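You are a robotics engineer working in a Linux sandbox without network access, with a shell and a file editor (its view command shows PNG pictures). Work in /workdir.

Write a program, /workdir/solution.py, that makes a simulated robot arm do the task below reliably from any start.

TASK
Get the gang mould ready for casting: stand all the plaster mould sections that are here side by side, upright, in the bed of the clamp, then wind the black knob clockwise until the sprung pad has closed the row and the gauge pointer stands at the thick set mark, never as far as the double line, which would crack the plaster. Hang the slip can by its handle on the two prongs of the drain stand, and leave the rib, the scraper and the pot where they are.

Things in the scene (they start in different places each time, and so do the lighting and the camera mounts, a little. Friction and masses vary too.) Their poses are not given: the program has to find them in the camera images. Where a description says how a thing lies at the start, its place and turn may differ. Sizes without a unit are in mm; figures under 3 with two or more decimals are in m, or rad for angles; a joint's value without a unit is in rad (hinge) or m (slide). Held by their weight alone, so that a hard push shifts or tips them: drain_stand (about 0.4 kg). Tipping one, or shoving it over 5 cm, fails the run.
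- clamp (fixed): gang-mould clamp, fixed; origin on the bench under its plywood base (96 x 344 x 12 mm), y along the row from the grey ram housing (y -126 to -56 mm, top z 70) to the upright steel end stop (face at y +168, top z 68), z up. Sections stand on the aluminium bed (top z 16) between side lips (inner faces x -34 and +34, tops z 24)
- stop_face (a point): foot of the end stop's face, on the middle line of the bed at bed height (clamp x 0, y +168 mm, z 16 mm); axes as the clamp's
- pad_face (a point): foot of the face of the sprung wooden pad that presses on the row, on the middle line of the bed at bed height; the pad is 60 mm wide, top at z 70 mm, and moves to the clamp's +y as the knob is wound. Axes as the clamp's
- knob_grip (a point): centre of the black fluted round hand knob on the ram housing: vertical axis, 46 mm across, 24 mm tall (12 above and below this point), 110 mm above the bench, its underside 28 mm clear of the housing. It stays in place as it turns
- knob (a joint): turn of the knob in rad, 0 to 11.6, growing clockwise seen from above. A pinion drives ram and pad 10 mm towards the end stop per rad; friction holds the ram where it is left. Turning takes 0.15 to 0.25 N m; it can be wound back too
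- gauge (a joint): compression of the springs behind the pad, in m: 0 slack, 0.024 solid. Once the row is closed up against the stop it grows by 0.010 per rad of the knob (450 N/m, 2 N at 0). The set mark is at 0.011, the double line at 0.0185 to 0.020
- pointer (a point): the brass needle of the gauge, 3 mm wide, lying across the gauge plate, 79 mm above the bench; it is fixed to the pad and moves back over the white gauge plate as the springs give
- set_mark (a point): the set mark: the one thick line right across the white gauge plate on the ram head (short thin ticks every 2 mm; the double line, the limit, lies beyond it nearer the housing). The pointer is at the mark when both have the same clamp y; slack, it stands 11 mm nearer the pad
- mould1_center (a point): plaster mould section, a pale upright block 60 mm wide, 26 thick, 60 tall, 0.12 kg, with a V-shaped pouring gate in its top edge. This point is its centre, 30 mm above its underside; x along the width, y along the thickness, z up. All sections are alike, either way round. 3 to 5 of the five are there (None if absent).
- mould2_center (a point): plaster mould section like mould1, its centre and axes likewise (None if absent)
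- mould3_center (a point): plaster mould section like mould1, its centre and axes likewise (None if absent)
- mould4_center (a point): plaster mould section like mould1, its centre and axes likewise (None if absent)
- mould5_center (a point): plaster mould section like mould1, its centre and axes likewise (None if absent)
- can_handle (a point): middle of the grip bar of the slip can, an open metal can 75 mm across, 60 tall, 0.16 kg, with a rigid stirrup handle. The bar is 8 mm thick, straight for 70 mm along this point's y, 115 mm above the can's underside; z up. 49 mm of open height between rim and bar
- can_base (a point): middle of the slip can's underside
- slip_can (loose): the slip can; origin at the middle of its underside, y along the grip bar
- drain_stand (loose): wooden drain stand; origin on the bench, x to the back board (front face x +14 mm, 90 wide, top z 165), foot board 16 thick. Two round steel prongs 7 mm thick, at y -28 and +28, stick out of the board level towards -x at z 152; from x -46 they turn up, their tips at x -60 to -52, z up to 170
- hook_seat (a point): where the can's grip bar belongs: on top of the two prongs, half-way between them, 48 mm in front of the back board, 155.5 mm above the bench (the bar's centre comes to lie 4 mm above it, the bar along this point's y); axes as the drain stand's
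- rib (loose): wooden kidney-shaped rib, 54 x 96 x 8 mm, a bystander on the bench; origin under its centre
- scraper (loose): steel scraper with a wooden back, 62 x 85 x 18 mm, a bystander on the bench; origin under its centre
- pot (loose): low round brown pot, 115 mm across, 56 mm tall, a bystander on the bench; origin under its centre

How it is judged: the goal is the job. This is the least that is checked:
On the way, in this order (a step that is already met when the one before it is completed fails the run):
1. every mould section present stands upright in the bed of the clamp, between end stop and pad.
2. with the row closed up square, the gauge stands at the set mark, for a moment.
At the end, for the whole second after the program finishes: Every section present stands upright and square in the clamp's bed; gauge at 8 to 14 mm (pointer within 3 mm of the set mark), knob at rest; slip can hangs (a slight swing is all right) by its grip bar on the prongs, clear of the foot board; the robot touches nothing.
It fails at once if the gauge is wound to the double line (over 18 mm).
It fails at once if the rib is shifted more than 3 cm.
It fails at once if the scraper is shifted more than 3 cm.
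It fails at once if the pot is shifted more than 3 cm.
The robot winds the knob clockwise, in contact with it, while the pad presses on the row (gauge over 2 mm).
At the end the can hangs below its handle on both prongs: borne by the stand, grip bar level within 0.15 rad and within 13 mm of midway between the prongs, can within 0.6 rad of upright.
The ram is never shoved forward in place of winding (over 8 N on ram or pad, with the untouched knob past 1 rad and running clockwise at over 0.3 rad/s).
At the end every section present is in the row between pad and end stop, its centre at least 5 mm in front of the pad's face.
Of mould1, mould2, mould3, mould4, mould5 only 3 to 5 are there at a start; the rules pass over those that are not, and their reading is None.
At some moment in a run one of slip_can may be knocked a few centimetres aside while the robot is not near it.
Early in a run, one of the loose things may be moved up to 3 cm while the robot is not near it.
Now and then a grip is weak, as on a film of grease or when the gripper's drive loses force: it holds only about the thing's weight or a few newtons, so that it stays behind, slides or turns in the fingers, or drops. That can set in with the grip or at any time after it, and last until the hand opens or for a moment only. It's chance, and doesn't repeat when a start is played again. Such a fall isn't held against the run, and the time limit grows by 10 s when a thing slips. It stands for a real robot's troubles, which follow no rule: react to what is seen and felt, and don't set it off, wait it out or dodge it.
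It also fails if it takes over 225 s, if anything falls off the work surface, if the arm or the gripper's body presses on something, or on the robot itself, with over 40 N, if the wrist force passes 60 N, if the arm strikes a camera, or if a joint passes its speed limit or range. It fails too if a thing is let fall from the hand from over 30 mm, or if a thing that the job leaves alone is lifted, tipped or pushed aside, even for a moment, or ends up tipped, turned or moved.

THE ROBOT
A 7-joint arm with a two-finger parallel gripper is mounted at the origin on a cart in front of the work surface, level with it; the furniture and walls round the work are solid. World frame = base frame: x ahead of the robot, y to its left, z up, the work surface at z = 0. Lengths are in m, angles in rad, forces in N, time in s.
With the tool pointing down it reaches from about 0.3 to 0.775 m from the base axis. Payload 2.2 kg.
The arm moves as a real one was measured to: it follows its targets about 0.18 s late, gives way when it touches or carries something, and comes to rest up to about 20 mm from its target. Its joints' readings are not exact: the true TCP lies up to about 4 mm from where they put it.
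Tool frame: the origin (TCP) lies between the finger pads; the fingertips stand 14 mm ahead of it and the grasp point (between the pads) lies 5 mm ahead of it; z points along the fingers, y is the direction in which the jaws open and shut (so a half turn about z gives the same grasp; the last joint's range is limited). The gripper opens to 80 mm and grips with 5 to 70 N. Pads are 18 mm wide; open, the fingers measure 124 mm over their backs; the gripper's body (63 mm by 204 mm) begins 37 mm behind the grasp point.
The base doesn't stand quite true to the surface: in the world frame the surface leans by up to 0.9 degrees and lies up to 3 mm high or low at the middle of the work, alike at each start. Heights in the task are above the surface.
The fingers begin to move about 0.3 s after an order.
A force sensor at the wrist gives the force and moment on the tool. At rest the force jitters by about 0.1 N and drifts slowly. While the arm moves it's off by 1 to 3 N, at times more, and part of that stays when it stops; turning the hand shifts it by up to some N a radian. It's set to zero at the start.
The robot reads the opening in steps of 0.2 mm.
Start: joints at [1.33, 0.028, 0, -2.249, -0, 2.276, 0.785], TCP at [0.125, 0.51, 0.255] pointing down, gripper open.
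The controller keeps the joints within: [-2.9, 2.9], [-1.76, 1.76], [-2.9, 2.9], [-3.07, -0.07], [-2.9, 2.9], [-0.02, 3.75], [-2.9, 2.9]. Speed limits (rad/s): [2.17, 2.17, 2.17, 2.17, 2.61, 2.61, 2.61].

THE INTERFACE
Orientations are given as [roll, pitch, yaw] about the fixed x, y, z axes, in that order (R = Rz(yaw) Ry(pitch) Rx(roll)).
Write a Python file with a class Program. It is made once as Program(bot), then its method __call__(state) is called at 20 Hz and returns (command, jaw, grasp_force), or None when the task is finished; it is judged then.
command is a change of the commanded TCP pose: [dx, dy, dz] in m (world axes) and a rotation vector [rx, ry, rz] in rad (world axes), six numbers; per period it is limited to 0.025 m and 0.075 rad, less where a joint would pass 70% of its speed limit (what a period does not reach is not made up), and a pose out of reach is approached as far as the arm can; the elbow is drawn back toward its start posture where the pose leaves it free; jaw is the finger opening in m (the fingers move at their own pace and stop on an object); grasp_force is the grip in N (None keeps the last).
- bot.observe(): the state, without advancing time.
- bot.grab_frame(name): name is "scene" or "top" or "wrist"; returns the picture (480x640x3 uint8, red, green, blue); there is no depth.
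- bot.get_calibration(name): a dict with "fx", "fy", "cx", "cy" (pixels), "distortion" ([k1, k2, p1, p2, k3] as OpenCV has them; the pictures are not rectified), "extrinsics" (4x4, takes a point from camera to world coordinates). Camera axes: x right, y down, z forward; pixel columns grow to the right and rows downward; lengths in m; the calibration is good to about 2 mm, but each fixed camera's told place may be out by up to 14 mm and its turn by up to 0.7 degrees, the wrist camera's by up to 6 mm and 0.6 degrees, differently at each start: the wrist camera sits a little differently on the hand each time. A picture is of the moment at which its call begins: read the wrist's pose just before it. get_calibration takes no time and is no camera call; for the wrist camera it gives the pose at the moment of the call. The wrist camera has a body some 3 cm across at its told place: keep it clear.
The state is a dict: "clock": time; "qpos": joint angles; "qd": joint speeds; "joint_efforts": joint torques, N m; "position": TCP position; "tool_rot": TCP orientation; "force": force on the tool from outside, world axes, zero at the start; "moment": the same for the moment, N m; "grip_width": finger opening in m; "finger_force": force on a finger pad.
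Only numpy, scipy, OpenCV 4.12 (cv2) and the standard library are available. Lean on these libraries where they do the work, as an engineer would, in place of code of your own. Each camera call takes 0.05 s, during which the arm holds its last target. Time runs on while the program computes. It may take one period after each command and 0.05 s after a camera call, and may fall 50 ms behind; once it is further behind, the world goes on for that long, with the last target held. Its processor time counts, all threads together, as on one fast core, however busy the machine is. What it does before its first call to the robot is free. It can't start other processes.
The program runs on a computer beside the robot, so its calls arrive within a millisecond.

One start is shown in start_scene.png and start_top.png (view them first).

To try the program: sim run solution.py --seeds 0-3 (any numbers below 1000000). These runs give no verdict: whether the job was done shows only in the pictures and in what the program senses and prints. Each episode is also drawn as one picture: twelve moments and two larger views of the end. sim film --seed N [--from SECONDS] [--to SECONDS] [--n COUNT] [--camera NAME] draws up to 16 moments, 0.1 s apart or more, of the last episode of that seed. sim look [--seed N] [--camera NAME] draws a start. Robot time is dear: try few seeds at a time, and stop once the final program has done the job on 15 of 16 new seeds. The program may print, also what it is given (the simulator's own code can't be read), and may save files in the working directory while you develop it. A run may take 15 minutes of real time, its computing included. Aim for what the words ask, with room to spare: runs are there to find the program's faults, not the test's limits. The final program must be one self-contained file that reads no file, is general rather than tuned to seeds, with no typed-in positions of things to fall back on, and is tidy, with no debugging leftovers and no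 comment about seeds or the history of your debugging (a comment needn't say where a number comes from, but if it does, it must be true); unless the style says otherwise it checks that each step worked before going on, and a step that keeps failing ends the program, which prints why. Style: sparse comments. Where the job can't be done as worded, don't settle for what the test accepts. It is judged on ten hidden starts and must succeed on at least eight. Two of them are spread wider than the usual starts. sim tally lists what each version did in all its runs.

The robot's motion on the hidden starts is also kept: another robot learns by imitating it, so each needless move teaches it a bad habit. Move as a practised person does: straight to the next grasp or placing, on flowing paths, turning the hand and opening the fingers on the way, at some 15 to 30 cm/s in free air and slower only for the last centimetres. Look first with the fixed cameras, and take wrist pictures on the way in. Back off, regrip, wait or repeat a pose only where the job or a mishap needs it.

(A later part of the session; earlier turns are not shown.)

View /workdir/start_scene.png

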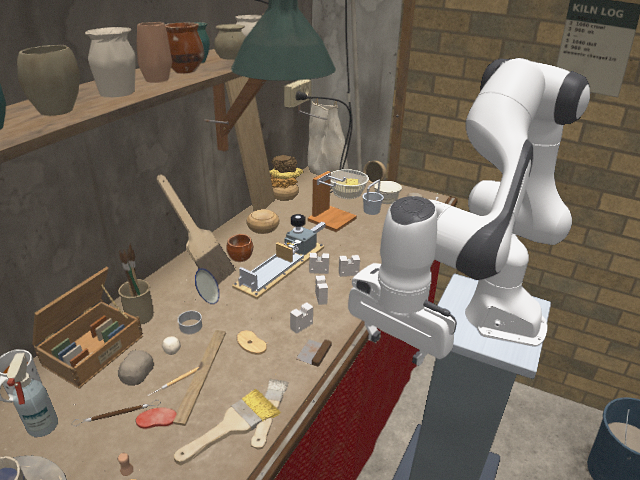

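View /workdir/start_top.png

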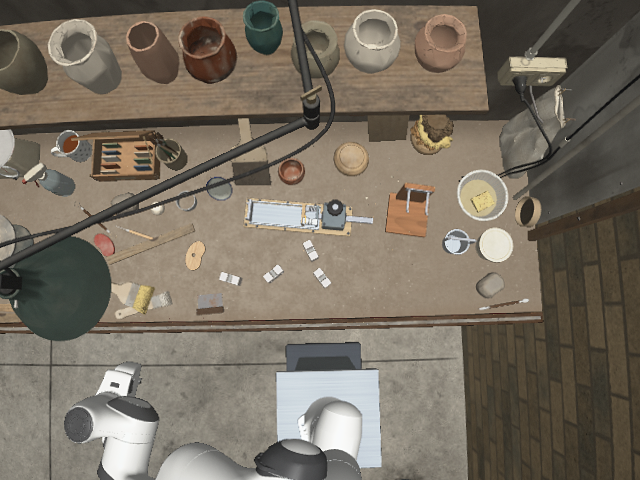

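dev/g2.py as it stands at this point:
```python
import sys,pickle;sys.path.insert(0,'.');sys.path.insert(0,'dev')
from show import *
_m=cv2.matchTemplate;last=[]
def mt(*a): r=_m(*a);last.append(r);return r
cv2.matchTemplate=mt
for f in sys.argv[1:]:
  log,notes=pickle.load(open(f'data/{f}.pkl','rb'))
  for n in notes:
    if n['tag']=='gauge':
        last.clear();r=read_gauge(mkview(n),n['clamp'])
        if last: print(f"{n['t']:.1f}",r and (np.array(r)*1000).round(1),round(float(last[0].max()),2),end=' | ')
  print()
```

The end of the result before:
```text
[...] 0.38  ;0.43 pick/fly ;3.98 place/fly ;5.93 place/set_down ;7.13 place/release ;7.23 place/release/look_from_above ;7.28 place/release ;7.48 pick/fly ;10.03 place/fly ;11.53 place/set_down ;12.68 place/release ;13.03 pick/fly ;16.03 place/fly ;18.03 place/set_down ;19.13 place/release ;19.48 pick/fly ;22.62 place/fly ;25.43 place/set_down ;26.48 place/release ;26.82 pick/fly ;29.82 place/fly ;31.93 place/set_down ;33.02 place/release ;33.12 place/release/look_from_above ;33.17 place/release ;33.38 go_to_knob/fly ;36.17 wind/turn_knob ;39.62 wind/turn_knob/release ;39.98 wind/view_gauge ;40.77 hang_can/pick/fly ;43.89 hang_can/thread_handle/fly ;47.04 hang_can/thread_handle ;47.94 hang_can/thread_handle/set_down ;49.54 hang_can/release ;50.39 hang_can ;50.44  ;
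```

```bash
cd /workdir && python3 dev/show.py 11 notes 49 58 | grep -v 'None'; python3 dev/show.py 11 log 53.6 55.6 2; python3 dev/show.py 11 pics 51 58 locate,held,moved; python3 dev/g2.py run11 run20 run23
```

View /workdir/dev/m.png

```text
50.80 locate clamp [620.2  85.7  -1.1] [  -0.1  -10.1 -186.8] 0.58 tcp [618.   -6.7 177.8] 
50.80 locate s0 [621.  124.    9.5] [   3.     5.2 3041.1] 0.35 tcp [618.   -6.7 177.8] 
51.10 locate clamp [619.9  85.6  -2. ] [  -2.1   -8.  -187.4] 0.72 tcp [615.8  -6.4 230. ] 
51.10 locate s4 [640.9 190.4  10.8] [   2.3    4.1 2981.6] 0.65 tcp [615.8  -6.4 230. ] 
51.10 gauge [24.8 11.9]
52.75 locate can [ 307.1 -224.     0.7] [  1.9   6.3 -18.3] 0.36 tcp [ 399.8 -214.6  204.4] 
52.75 locate can [ 306.9 -221.     3.8] [  2.5  14.6 -13.2] 0.42 tcp [ 399.8 -214.6  204.4] 
53.70 locate can [ 309.1 -220.5    4.1] [  1.4  16.9 -12.9] 0.11 tcp [ 314.6 -254.   168.3] 
53.70 locate can [ 315.2 -221.8    3.9] [  3.7  18.1 547.6] 0.13 tcp [ 314.6 -254.   168.3] 
54.05 locate can [ 318.5 -292.3   -2.6] [    2.6    -0.4 -1001.9] 0.79 tcp [ 308.4 -229.1  153.1] 
54.05 locate can [ 318.7 -292.1   -2.9] [    5.9    -0.4 -1002.6] 0.75 tcp [ 308.4 -229.1  153.1] 
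55.65 locate can [ 321.8 -323.8   -2. ] [    2.8    -6.4 -1089. ] 0.64 tcp [ 318.3 -295.7  120.5] 
55.65 locate can [ 321.5 -324.    -1.9] [   -2.6    -5.9 -1093.4] 0.66 tcp [ 318.3 -295.7  120.5] 
56.05 locate can [ 323.7 -324.2   -2.3] [   -5.     -2.2 -1096.3] 0.11 tcp [ 321.4 -294.6  136.9] 
56.05 locate can [ 330.  -335.6   -1. ] [   0.3  -29.1 -901.2] 0.49 tcp [ 321.4 -294.6  136.9] 
56.55 locate can [ 329.3 -334.5   -2.8] [    9.6    -6.2 -1161.3] 0.8 tcp [ 321.3 -325.2  142.3] 
56.55 locate can [ 329.3 -334.3   -2.9] [   10.5    -3.6 -1167.6] 0.83 tcp [ 321.3 -325.2  142.3] 
57.50 held can [  1.6   0.  119. ] [-3137.7    -2.7 -1570.8] 0.64 tcp [ 329.1 -334.1  116.9] 
53.65 [ 315.6 -258.7  168.4] -2.09 v10 [-1.2  1.8  3.1] F [1.6 3.  1. ] Mz0.01 w44.0 f0 cpu2 hang_can/pick/fly/until
53.80 [ 311.8 -245.1  166.3] -1.90 v10 [0.6 0.8 1.1] F [0.3 3.8 0.9] Mz0.07 w44.0 f0 cpu1 hang_can/pick/fly/until
53.90 [ 309.3 -238.1  162.2] -1.81 v8 [1.8 1.4 0.1] F [ 1.1  3.4 -0.1] Mz0.00 w44.0 f0 cpu2 hang_can/pick/fly/until
54.00 [ 308.5 -232.   156.6] -1.71 v9 [ 1.6  1.8 -1. ] F [0.7 3.7 0.4] Mz0.04 w44.0 f0 cpu1 hang_can/pick/fly/until
54.15 [ 308.3 -224.5  144.7] -1.62 v10 [ 0.6  0.9 -1.2] F [ 0.7  2.8 -0.2] Mz0.04 w44.0 f0 cpu3 hang_can/pick/fly/until
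54.25 [ 308.2 -222.4  136.7] -1.60 v7 [ 0.4  0.6 -0.7] F [-0.1  3.8  0.2] Mz0.02 w44.0 f0 cpu1 hang_can/pick/grip/until
54.35 [ 309.1 -221.6  130. ] -1.59 v6 [-0.5  0.2 -0.4] F [0.1 3.2 0.6] Mz0.03 w44.0 f0 cpu1 hang_can/pick/grip/until
54.45 [ 309.8 -220.7  124.4] -1.60 v5 [-1.1 -1.2  0. ] F [0.6 4.2 0.4] Mz0.04 w44.0 f0 cpu2 hang_can/pick/grip/until
54.55 [ 309.6 -222.7  121.1] -1.63 v5 [-0.6 -1.7  0.7] F [-0.   3.9 -0.2] Mz0.04 w44.0 f0 cpu1 hang_can/pick/grip/until
54.65 [ 309.6 -229.7  120.8] -1.71 v9 [ 0.1 -0.1  0.5] F [0.7 2.8 1. ] Mz0.03 w37.9 f0 cpu1 hang_can/pick/grip
54.75 [ 310.7 -239.   121.8] -1.81 v9 [ 0.   1.3 -0.5] F [1.1 2.2 0.9] Mz0.02 w28.4 f0 cpu2 hang_can/pick/grip
54.85 [ 311.8 -247.5  122.1] -1.93 v8 [ 0.2  0.6 -0.9] F [ 0.7  3.5 -0.3] Mz0.01 w18.4 f0 cpu1 hang_can/pick/grip
54.95 [ 313.1 -255.9  121.9] -2.06 v9 [ 0.1 -0.3 -0.7] F [ 1.   2.8 -0.2] Mz0.00 w8.4 f0 cpu1 hang_can/pick/grip
55.05 [ 314.7 -265.2  121.6] -2.19 v10 [-0.2 -0.3 -0.3] F [1.2 2.7 0. ] Mz0.00 w1.1 f0 cpu1 hang_can/pick/grip
55.15 [ 315.8 -274.3  121.1] -2.32 v8 [-0.1 -0.5  0.1] F [0.9 3.3 0.6] Mz-0.00 w0.5 f0 cpu1 let_go/release
55.25 [ 316.7 -282.   120.7] -2.43 v7 [ 0.1 -1.   0.6] F [ 1.6  2.8 -0.1] Mz-0.01 w0.5 f0 cpu2 let_go/release
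55.35 [ 317.5 -288.1  120.4] -2.51 v5 [ 0.1 -0.7  0.8] F [0.6 3.3 0.4] Mz-0.01 w0.5 f0 cpu2 let_go/release
55.45 [ 318.  -292.5  120.4] -2.57 v4 [ 0.  -0.   0.9] F [1.7 2.6 0.2] Mz-0.02 w0.5 f0 cpu1 let_go/release
55.55 [ 318.2 -294.9  120.4] -2.60 v1 [ 0.2 -0.   0.8] F [1.4 2.4 0.5] Mz-0.01 w6.6 f0 cpu2 hang_can/pick/fly
43.5 [-21.8  -0.4] 0.86 | 44.4 [-21.2  -0.2] 0.81 | 44.8 [-21.5  -0.3] 0.82 | 51.1 [24.8 11.9] 0.58 | 
10.9 [-17.8  -0.1] 0.74 | 24.6 None 0.74 | 28.2 [-18.8  -0.3] 0.82 | 29.0 [-18.   0.] 0.81 | 29.3 [-18.3  -0.2] 0.75 | 29.6 [-18.3  -0.1] 0.74 | 45.1 [76.5 11.2] 0.56 | 
24.0 [-15.   -0.4] 0.76 | 24.3 [-14.8  -0.5] 0.8 | 24.6 None 0.52 | 31.1 [-16.   -0.7] 0.74 | 31.4 None 0.51 | 34.3 [-15.2  -0.3] 0.79 | 34.7 [-15.2  -0.3] 0.8 | 35.0 [-15.2  -0.3] 0.78 | 35.3 [-15.2  -0.3] 0.77 | 40.7 [24.8 10.7] 0.56 |
```

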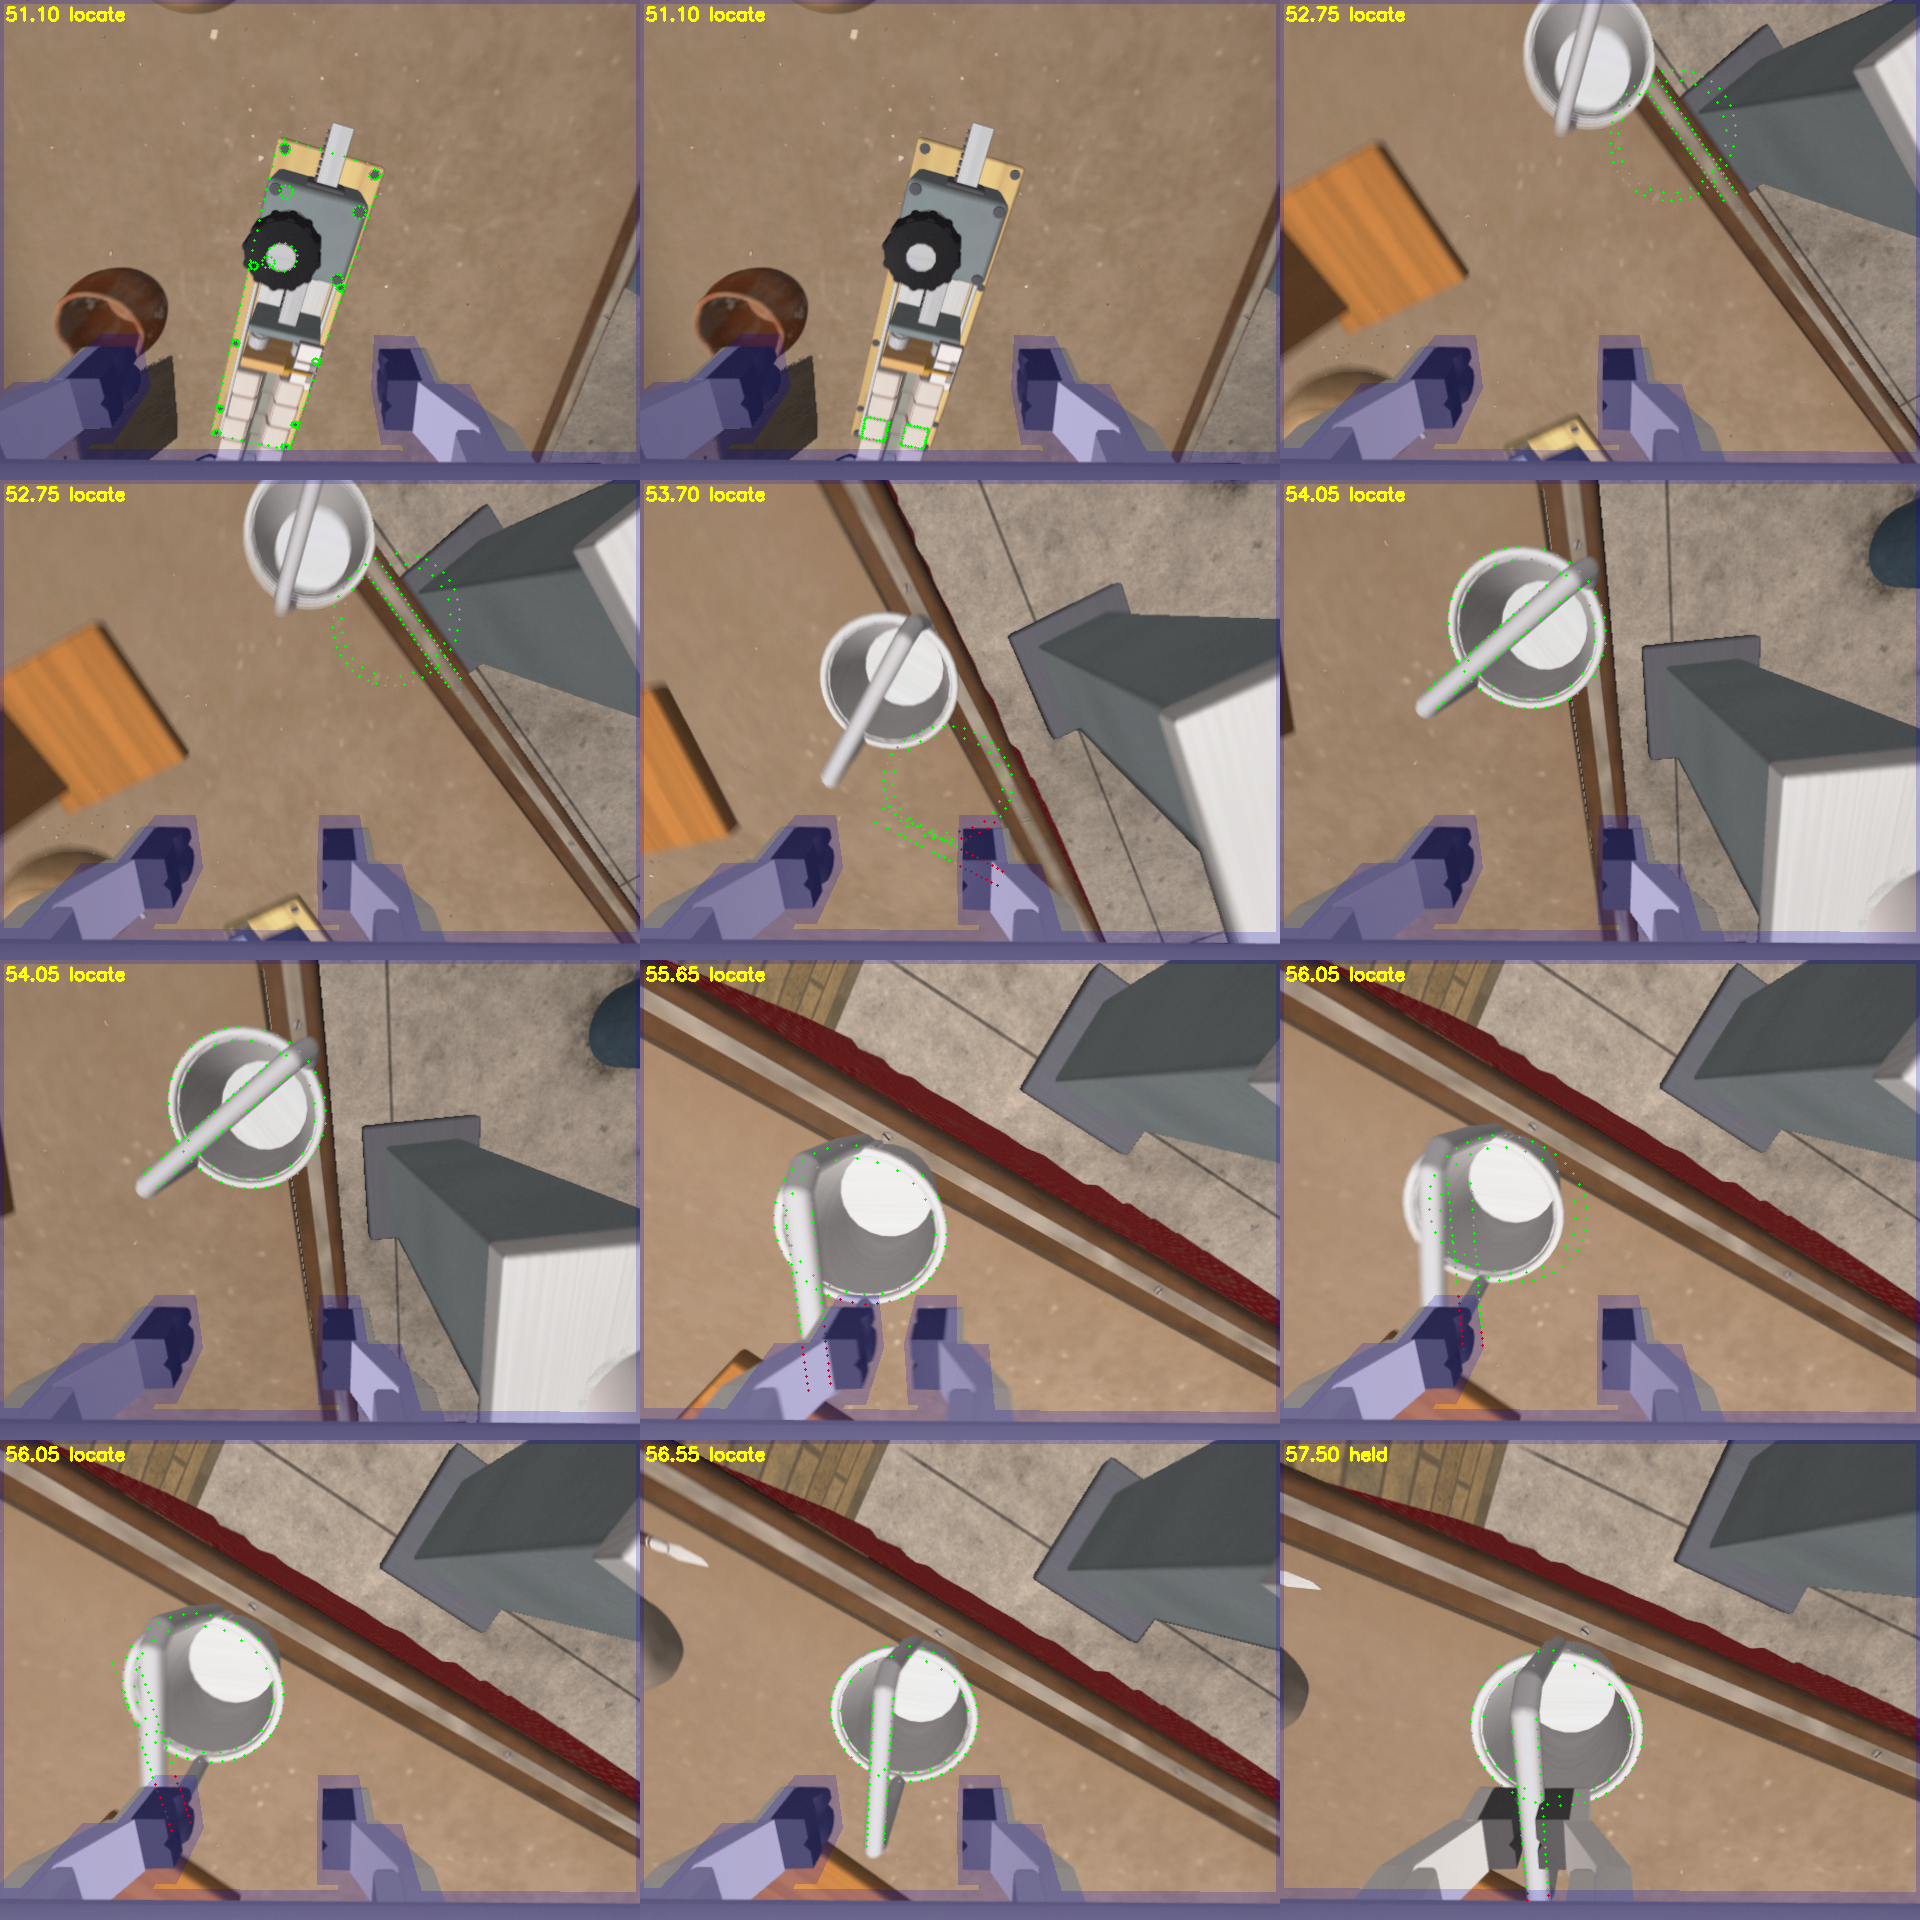

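```bash
cd /workdir && sed -n 1,430p solution.py
```

```bash
cd /workdir && sed -n 430,860p solution.py
```

```bash
cd /workdir && sed -n 860,1400p solution.py
```

```text
"""Stand the mould sections in the clamp, wind it to the set mark and hang up the slip can."""
from collections import namedtuple

import cv2
import numpy as np
from scipy.ndimage import binary_opening, distance_transform_edt, maximum_filter
from scipy.spatial.transform import Rotation

cv2.setNumThreads(1)

MM = .001
PERIOD = .05
QUARTER = np.pi / 2


class Failed(Exception):
    """The job cannot be finished."""


class Mishap(Exception):
    """A step went wrong and is worth another try."""


# ---------------------------------------------------------------- geometry

def rot(vector):
    return cv2.Rodrigues(np.asarray(vector, float))[0]


def pose(position=(0, 0, 0), turn=(0, 0, 0)):
    T = np.eye(4)
    T[:3, :3], T[:3, 3] = rot(turn), position
    return T


def apply(T, points):
    return np.asarray(points) @ T[:3, :3].T + T[:3, 3]


def inverse(T):
    return np.linalg.inv(T)


def nudged(T, change):
    out = T.copy()
    out[:3, 3] += change[:3]
    out[:3, :3] = rot(change[3:]) @ T[:3, :3]
    return out


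def twist(a, b):
    return np.r_[b[:3, 3] - a[:3, 3], Rotation.from_matrix(b[:3, :3] @ a[:3, :3].T).as_rotvec()]


def heading(T):
    return np.arctan2(T[1, 0], T[0, 0])


def wrap(angle, period=2 * np.pi):
    return (angle + period / 2) % period - period / 2


def mm(*values):
    return np.array(values, float) * MM


def hand(v):
    """Tool pose of [x, y, z, yaw, pitch, roll]; with no pitch and roll the fingers point down."""
    T = pose(v[:3])
    T[:3, :3] = rot([0, 0, v[3]]) @ rot([0, v[4], 0]) @ rot([np.pi + v[5], 0, 0])
    return T


def bearing(position):
    return np.arctan2(position[1], position[0])


def yaw_range(position):
    return bearing(position) - 1.9, bearing(position) + 3.5


def vector(T):
    """The inverse of hand(), with the yaw taken within the last joint's range."""
    roll, pitch, yaw = Rotation.from_matrix(T[:3, :3]).as_euler('xyz')
    middle = np.mean(yaw_range(T[:3, 3]))
    return np.r_[T[:3, 3], middle + wrap(yaw - middle), pitch, wrap(roll - np.pi)]


def lift(height):
    return np.array([0, 0, height, 0, 0, 0.])


# ---------------------------------------------------------------- outlines (given in mm)

def line(a, b, step=4, radius=0):
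    a, b = np.array(a, float), np.array(b, float)
    length = np.linalg.norm(b - a)
    n = max(2, round(length / step))
    points = a + np.outer((np.arange(n) + .5) / n, b - a)
    return np.c_[points * MM, np.tile((b - a) / length, (n, 1)), np.full(n, radius * MM)]


def rod(a, b, radius, step=4):
    return np.r_[line(a, b, step, radius), line(b, a, step, radius)]


def polygon(corners, z, step):
    ends = [(x, y, z) for x, y in corners]
    return np.vstack([line(a, b, step) for a, b in zip(ends, ends[1:] + ends[:1])])


def rectangle(x0, x1, y0, y1, z, step):
    return polygon([(x0, y0), (x1, y0), (x1, y1), (x0, y1)], z, step)


def ring(centre, radius, n):
    a = np.arange(n) * 2 * np.pi / n
    c, s, o = np.cos(a), np.sin(a), np.zeros(n)
    return np.c_[(centre + radius * np.c_[c, s, o]) * MM, -s, c, o, o]


def dark(edges):
    return edges * [1, 1, 1, -1, -1, -1, 1]


class Outline:
    """Edge samples of a thing. In the mix `tint` of log colours, each edge is brighter on its left."""

    def __init__(self, tint, *edges):
        edges = np.vstack(edges)
        self.tint, self.points, self.along, self.radius = tint, edges[:, :3], edges[:, 3:6], edges[:, 6]
        self.extent = np.linalg.norm(self.points[:, :2], axis=1).max()


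RED, PALE, TIN, STEEL, LIGHT = (1, 0, 0), (0, 0, 1), (-.4, 0, 1.15), (-1, 0, 1.3), (1 / 3, 1 / 3, 1 / 3)
SIDES = (-1, 1)
KNOB = (17.6, -91, 123.3)
SCREWS = [(40, 186, 13.5, 4.3), (43, 150, 13.5, 3.7), (43, 60, 13.5, 3.7), (43, -30, 13.5, 3.7),
          (40, -142, 13.5, 4.3), (27.3, -63, 72, 4.6), (27.3, -119, 72, 4.6)]
CLAMP = Outline(RED, rectangle(-47.4, 47.4, -149.3, 193.6, 10.4, 10), ring(KNOB, 9, 16),
                *[dark(ring((s * x, y, z), r, 10)) for s in SIDES for x, y, z, r in SCREWS])
SECTION = Outline(PALE, rectangle(-29.4, -7.5, -12.7, 12.7, 59.5, 3), rectangle(7.5, 29.4, -12.7, 12.7, 59.5, 3))
SECTION_FACE = Outline(PALE, polygon([(-29.4, -29.4), (29.4, -29.4), (29.4, 29.4), (7.7, 29.4), (4.7, 17.5),
                                      (-4.7, 17.5), (-7.7, 29.4), (-29.4, 29.4)], 25.5, 3))
SECTION_SIDE = Outline(PALE, rectangle(-29.4, 29.4, -12.7, 12.7, 59.5, 3))
CAN = Outline(TIN, ring((0, 0, 59.4), 39.4, 40), dark(ring((0, 0, 59.4), 33.9, 24)),
              rod((0, -34, 115), (0, 34, 115), 3.4, 3))
CAN_SIDE = Outline(TIN, line((28, -16, 75), (28, 16, 75)), line((-33, 12, 61), (-33, -12, 61)),
                   *[rod((x - 2, 0, 35 + .09 * x), (x + 2, 0, 35 + .09 * x), 34.4 + .14 * x) for x in range(-23, 14, 12)],
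                   rod((85, -34, 43), (85, 34, 43), 3.6, 6),
                   *[rod((38, s * 41, 38), (72, s * 41, 41), 3.6, 6) for s in SIDES])
STAND = Outline(STEEL, dark(rectangle(-94.7, 35.3, -64.5, 64.5, 15, 10)),
                dark(line((16, -44, 164), (28, -44, 164))), dark(line((28, 44, 164), (16, 44, 164))),
                dark(line((30.2, -43, 164), (30.2, 43, 164), 8)), dark(line((16.2, 36, 162), (16.2, -36, 162), 8)),
                *[rod((8, s * 28, 152), (-45, s * 28, 152), 3.5) for s in SIDES],
                *[ring((-54.6, s * 28, 167), 3.3, 8) for s in SIDES])


def finger_pads():
    edges = []
    for s in SIDES:
        inner, middle, outer = 39.1 * s, 47.4 * s, 48.3 * s
        front, rear, top, tip = 9.9, -7.5, -5.7, 8.1
        ends = [((front, inner, tip), (front, outer, tip)), ((front, outer, tip), (front, outer, top)),
                ((front, outer, top), (front, inner, top)), ((front, middle, top), (rear, middle, top)),
                ((front, inner, top), (4, inner, top)), ((rear, middle, top), (rear, inner, top))]
        for a, b in np.array(ends):
            edge = line(a + .15 * (b - a), b - .15 * (b - a), 1)
            edges.append(edge if s > 0 else dark(edge))
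    return Outline(LIGHT, *edges)


# ---------------------------------------------------------------- solids, for keeping clear

def box(x0, x1, y0, y1, z0, z1):
    return np.array([mm(x0, y0, z0), mm(x1, y1, z1)])


def corners(solid):
    return np.stack(np.meshgrid(*solid.T), -1).reshape(-1, 3)


def roof(x0, x1, y0, y1, z):
    axes = [np.linspace(a, b, int((b - a) / 11) + 2) for a, b in ((x0, x1), (y0, y1))]
    return np.stack(np.meshgrid(*axes, [z]), -1).reshape(-1, 3) * MM


def fingers(opening):
    h = opening / 2 / MM
    return [box(-10.5, 10.5, *sorted((s * (h + a), s * (h + b))), z0, z1)
            for s in SIDES for a, b, z0, z1 in ((0, 13, -8, 14), (6, 22, -32, -8))]


PALM = box(-30, 16, -102, 102, -40, -32)
HAND = [box(-32, 32, -102, 102, -108, -32), box(30, 88, 4, 43, -98, -60), box(-48, 48, -48, 48, -160, -108),
        box(-90, 90, -90, 90, -280, -160)]
CLAMP_ROOF = np.r_[roof(-48, 48, -150, 194, 24), roof(-32, 32, 168, 180, 68), roof(-36, 36, -126, -56, 74),
                   roof(-32, 30, -56, 0, 83), roof(-30, 30, 2, 12, 70), roof(-8, 8, -230, -126, 55),
                   ring((*KNOB[:2], 124), 24, 14)[:, :3], mm(*KNOB)[None]]
STAND_ROOF = np.r_[roof(14, 30, -45, 45, 165), roof(-60, 14, -31, -25, 170), roof(-60, 14, 25, 31, 170),
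                   roof(-95, 35, -65, 65, 16)]
CAN_ROOF = np.r_[ring((0, 0, 61), 40, 20)[:, :3], roof(-4, 4, -45, 45, 119)]


def shortfall(T, solids, points, margin):
    """How far the hand at T must rise for its solids, widened by `margin`, to pass over the points."""
    near = points[np.linalg.norm(points[:, :2] - T[:2, 3], axis=1) < .15 + .3 * np.hypot(*T[2, :2])]
    local = (near - T[:3, 3]) @ T[:3, :3]
    up = np.where(abs(T[2, :3]) < 1e-6, 1e-6, T[2, :3])
    solids = np.array(solids) + np.array([-1, 1])[:, None] * margin * np.sqrt(np.maximum(1 - up ** 2, 0))
    a, b = ((local[:, None] - solids[:, i]) / up for i in (0, 1))
    enter, leave = np.minimum(a, b).max(2), np.maximum(a, b).min(2)
    return leave[enter < leave].max(initial=-1)


def lowest(T, solids):
    return min(apply(T, corners(solid))[:, 2].min() for solid in solids)


# ---------------------------------------------------------------- vision

LOG = np.log(np.arange(256, dtype=np.float32) + 20)


class View:
    def __init__(self, calibration, camera):
        c = calibration
        self.K = np.array([[c['fx'], 0, c['cx']], [0, c['fy'], c['cy']], [0, 0, 1]])
        self.distortion = np.array(c['distortion'])
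        self.open = np.pad(np.ones((472, 632), np.uint8), 4)
        self.eye, self.P = camera[:3, 3], self.K @ inverse(camera)[:3]
        self.logs, self.cache = None, {}

    def develop(self, image):
        self.logs = cv2.LUT(cv2.undistort(image, self.K, self.distortion), LOG)
        return self

    def project(self, points):
        q = apply(self.P, points)
        return q[..., :2] / np.maximum(q[..., 2:], .01)

    def silhouette(self, T, solid):
        return cv2.convexHull(np.int32(self.project(apply(T, corners(solid))).round()))

    def cover(self, T, solids):
        for solid in solids:
            cv2.fillConvexPoly(self.open, self.silhouette(T, solid), 0)

    def erase(self, T, solid):
        self.cover(T, [solid])
        cv2.fillConvexPoly(self.logs, self.silhouette(T, solid), np.median(self.logs[::8, ::8], axis=(0, 1)).tolist())
        self.cache = {}

    def sees(self, points):
        return cv2.remap(self.open, np.float32(self.project(points))[None], None, cv2.INTER_NEAREST)[0] > 0

    def shade(self, tint, blur=.7):
        key = (*tint, blur)
        if key not in self.cache:
            self.cache[key] = cv2.GaussianBlur(cv2.transform(self.logs, np.float32([tint])), (0, 0), blur)
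        return self.cache[key]

    def slope(self, tint, blur):
        key = ('slope', *tint, blur)
        if key not in self.cache:
            shade = self.shade(tint, blur) * (blur * 2.5 / 8)
            self.cache[key] = cv2.merge([cv2.Sobel(shade, -1, *axis) * self.open for axis in ((1, 0), (0, 1))])
        return self.cache[key]

    def edges(self, outline, T):
        """The outline's points in the world and in the picture, and the directions to their bright sides."""
        points, along = apply(T, outline.points), outline.along @ T[:3, :3].T
        across = np.cross(along, points - self.eye)
        points = points - outline.radius[:, None] * across / np.linalg.norm(across, axis=1, keepdims=True)
        uv = self.project(points)
        t = self.project(points + MM * along) - uv
        return points, uv, np.c_[t[:, 1], -t[:, 0]] / (np.linalg.norm(t, axis=1, keepdims=True) + 1e-9)

    def plan(self, tint, T, x, y, step):
        """The picture laid onto the xy plane of T, with x along the columns and y down the rows."""
        H = self.P @ T @ [[step, 0, x[0]], [0, step, y[0]], [0, 0, 0], [0, 0, 1]]
        size = round((x[1] - x[0]) / step), round((y[1] - y[0]) / step)
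        return cv2.warpPerspective(self.shade(tint, .3), H, size, flags=cv2.WARP_INVERSE_MAP | cv2.INTER_LINEAR,
                                   borderMode=cv2.BORDER_REPLICATE)


def sweep(view, outline, T, span, turn, step):
    """Best match of the outline over a grid of level shifts and turns about T, as (score, pose)."""
    distance = np.linalg.norm(apply(T, outline.points.mean(0)) - view.eye)
    slope = view.slope(outline.tint, max(.7, round(.9 * step * view.K[0, 0] / distance) / 2))

    def steps(limit, size):
        return np.arange(-round(limit / size), round(limit / size) + 1) * size

    shifts = np.stack(np.meshgrid(steps(span, step), steps(span, step), [0]), -1).reshape(-1, 3)
    moved = np.float32(shifts @ view.P[:, :3].T)
    best = (-1, T)
    for angle in steps(turn, 1.3 * step / outline.extent):
        turned = nudged(T, [0, 0, 0, 0, 0, angle])
        points, _, normal = view.edges(outline, turned)
        q, normal = np.float32(apply(view.P, points)), np.float32(normal)
        u, v, w = (moved[:, i, None] + q[:, i] for i in range(3))
        g = cv2.remap(slope, u / w, v / w, cv2.INTER_LINEAR)
        score = np.clip((g[..., 0] * normal[:, 0] + g[..., 1] * normal[:, 1]) / .2, -.5, 1).mean(1)
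        if score.max() > best[0]:
            best = (score.max(), nudged(turned, np.r_[shifts[score.argmax()], 0, 0, 0]))
    return best


def home_in(view, outline, T, span, turn, step):
    """A coarse sweep, then a finer one about its best match."""
    _, T = sweep(view, outline, T, span, turn, step)
    return sweep(view, outline, T, step, min(turn, 5 * step / outline.extent), step / 2)


def edge_offsets(shade, uv, normal, reach):
    s = np.arange(-reach - 1, reach + 1.1, .5)
    profile = cv2.remap(shade, np.float32(uv[:, None] + normal[:, None] * s[:, None]), None, cv2.INTER_LINEAR)
    rise, s = profile[:, 2:] - profile[:, :-2], s[1:-1]
    k = (rise * (1 - .5 * (s / s[-1]) ** 2))[:, 1:-1].argmax(1) + 1
    a, b, c = (rise[np.arange(len(k)), k + i] for i in (-1, 0, 1))
    return s[k] + .5 * np.clip(.5 * (a - c) / np.minimum(a - 2 * b + c, -1e-6), -1, 1), b > .025


def refine(view, outline, T, sigma, reaches=(6, 4, 2)):
    """Robust fit of the outline to the picture's edges; returns the pose and the share of edges that fit."""
    prior, shade = T, view.shade(outline.tint)
    for reach in reaches:
        points, uv, normal = view.edges(outline, T)
        offset, strong = edge_offsets(shade, uv, normal, reach)
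        seen = view.sees(points)
        use = strong & seen
        push = (normal @ view.P[:2, :3] - np.outer((normal * uv).sum(1), view.P[2, :3])) / apply(view.P, points)[:, 2:]
        A = np.r_[np.c_[push, np.cross(points - T[:3, 3], push)][use] * sigma, 2 * np.eye(6)]
        b = np.r_[offset[use], 2 * twist(T, prior) / sigma]
        weight = np.ones(len(b))
        for _ in range(6):
            x = np.linalg.lstsq(A * weight[:, None], b * weight, rcond=None)[0]
            miss = (A @ x - b)[:-6]
            weight[:-6] = 1 / np.hypot(1, miss / (.25 * reach))
        T = nudged(T, x * sigma)
    return T, (abs(miss) < 1.3).sum() / max(seen.sum(), 1)


def calibrate_mount(view, told):
    """The wrist camera's pose on the hand, from the open fingers in a view taken in tool axes."""
    pads = finger_pads()
    _, T = max((sweep(view, pads, pose((0, 0, z * MM)), 9 * MM, 0, .7 * MM) for z in range(-8, 9)),
               key=lambda match: match[0])
    T, quality = refine(view, pads, T, np.r_[mm(3, 3, 3), .003, .003, .008])
    if quality < .4:
        raise Failed('the wrist camera does not show the fingers')
    return inverse(T) @ told


BENCH = (.24, .84), (-.66, .66)


def spots(view, tint, height, shape, size, count, angles=(0,), area=BENCH, step=3 * MM):
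    """Poses where the plan view at `height` looks most like shape(x, y), best first."""
    plan = view.plan(tint, pose((0, 0, height)), *area, step)
    half = round(size * MM / step)
    y, x = np.mgrid[-half:half + 1, -half:half + 1] * step / MM
    scores = np.array([cv2.matchTemplate(plan, np.float32(shape(x * c + y * s, y * c - x * s)), cv2.TM_CCOEFF_NORMED)
                       for c, s in zip(np.cos(angles), np.sin(angles))])
    best = scores.max(0)
    peaks = sorted(np.argwhere(best == maximum_filter(best, half)), key=lambda p: -best[tuple(p)])[:count]
    return [pose((area[0][0] + (i + half) * step, area[1][0] + (j + half) * step, 0),
                 (0, 0, angles[scores[:, j, i].argmax()])) for j, i in peaks]


def score(view, outline, T):
    return sweep(view, outline, T, 0, 0, MM)[0]


Kind = namedtuple('Kind', 'name outline solid roof shape belief', defaults=[None, 1])
CLAMP_KIND = Kind('clamp', CLAMP, box(-48, 48, -230, 194, 0, 80), CLAMP_ROOF)
STAND_KIND = Kind('drain stand', STAND, box(-95, 35, -65, 65, 0, 170), STAND_ROOF)
CAN_KIND = Kind('slip can', CAN, box(-40, 40, -45, 45, 0, 119), CAN_ROOF)
FALLEN_CAN = Kind('slip can', CAN_SIDE, box(-35, 88, -45, 45, 0, 78),
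                  np.r_[roof(-35, 28, -25, 25, 78), roof(80, 88, -45, 45, 50)])
UPRIGHT = Kind('section', SECTION, box(-30, 30, -13, 13, 0, 60), roof(-30, 30, -13, 13, 60),
               lambda x, y: (abs(x) < 30) * (abs(y) < 13) * np.where(abs(x) > 9, 1, .3))
ON_SIDE = UPRIGHT._replace(outline=SECTION_SIDE, shape=lambda x, y: (abs(x) < 30) * (abs(y) < 13), belief=.72)
FLAT = Kind('section', SECTION_FACE, box(-30, 30, -30, 30, 0, 26), roof(-30, 30, -30, 30, 26),
            lambda x, y: (abs(x) < 30) * (abs(y) < 30), .8)

# How far a fit may stray from its first guess, in x, y, z and about those axes.
ON_BENCH = np.r_[mm(10, 10, .01), 1e-5, 1e-5, .1]
STANDING = np.r_[mm(10, 10, 5), .003, .003, .1]
TIPPY = np.r_[mm(10, 10, 5), .03, .03, .1]
FIXED = np.r_[mm(10, 10, 5), .005, .005, .03]
LEANING = np.r_[mm(10, 10, 10), .15, .15, .15]


def survey(view):
    """First poses of the clamp, the stand, the can and the sections, from the top camera."""
    def best(kind, guesses, pivot, span, turn, step):
        o = kind.outline
        centred = Outline(o.tint, np.c_[o.points - pivot, o.along, o.radius])
        _, T = max((home_in(view, centred, T, span, turn, step) for T in guesses), key=lambda match: match[0])
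        T, quality = refine(view, o, T @ pose(-pivot), ON_BENCH, (2, 1))
        if quality < .3:
            raise Failed(f'the {kind.name} is not to be seen')
        return T

    knobs = spots(view, RED, .122, lambda x, y: abs(np.hypot(x, y) - 16) > 7, 30, 3)
    clamp = best(CLAMP_KIND, knobs, mm(*KNOB[:2], 0), 4 * MM, np.pi, 4 * MM)
    boards = spots(view, (1, -1, 0), .016, lambda x, y: np.hypot(x, y) < 68, 84, 3, step=6 * MM)
    stand = best(STAND_KIND, boards, mm(-30, 0, 0), 25 * MM, np.pi, 5 * MM)
    rims = spots(view, STEEL, .06, lambda x, y: np.hypot(x, y) < 39, 54, 4)
    can = best(CAN_KIND, rims, mm(0, 0, 0), 9 * MM, QUARTER, 3 * MM)
    blocks = spots(view, PALE, .06, UPRIGHT.shape, 42, 10, np.arange(15) * np.pi / 15)
    blocks = [refine(view, SECTION, T, ON_BENCH, (2, 1))[0] for T in blocks]
    sections = [T for T in blocks if score(view, SECTION, T) > .7]
    if not 3 <= len(sections) <= 5:
        raise Failed(f'{len(sections)} mould sections seen instead of 3 to 5')
    return clamp, stand, can, sections


def map_bench(view, things):
    """Points on the bystanders, taken to be as tall as the pot, and points with bare bench all round."""
    step = 5 * MM
    colours = np.dstack([view.plan(tint, pose(), *BENCH, step) for tint in np.eye(3)])
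    bare = colours - np.median(colours, axis=(0, 1))
    bare = (abs(bare.mean(2)) < .2) & (abs(bare[..., 0] - bare[..., 2]) < .1)
    y, x = np.indices(bare.shape) * step
    points = np.dstack([x + BENCH[0][0], y + BENCH[1][0], 0 * x])
    for thing in things:
        view.cover(thing.T, [thing.kind.solid + mm(-12, 12)[:, None]])
```

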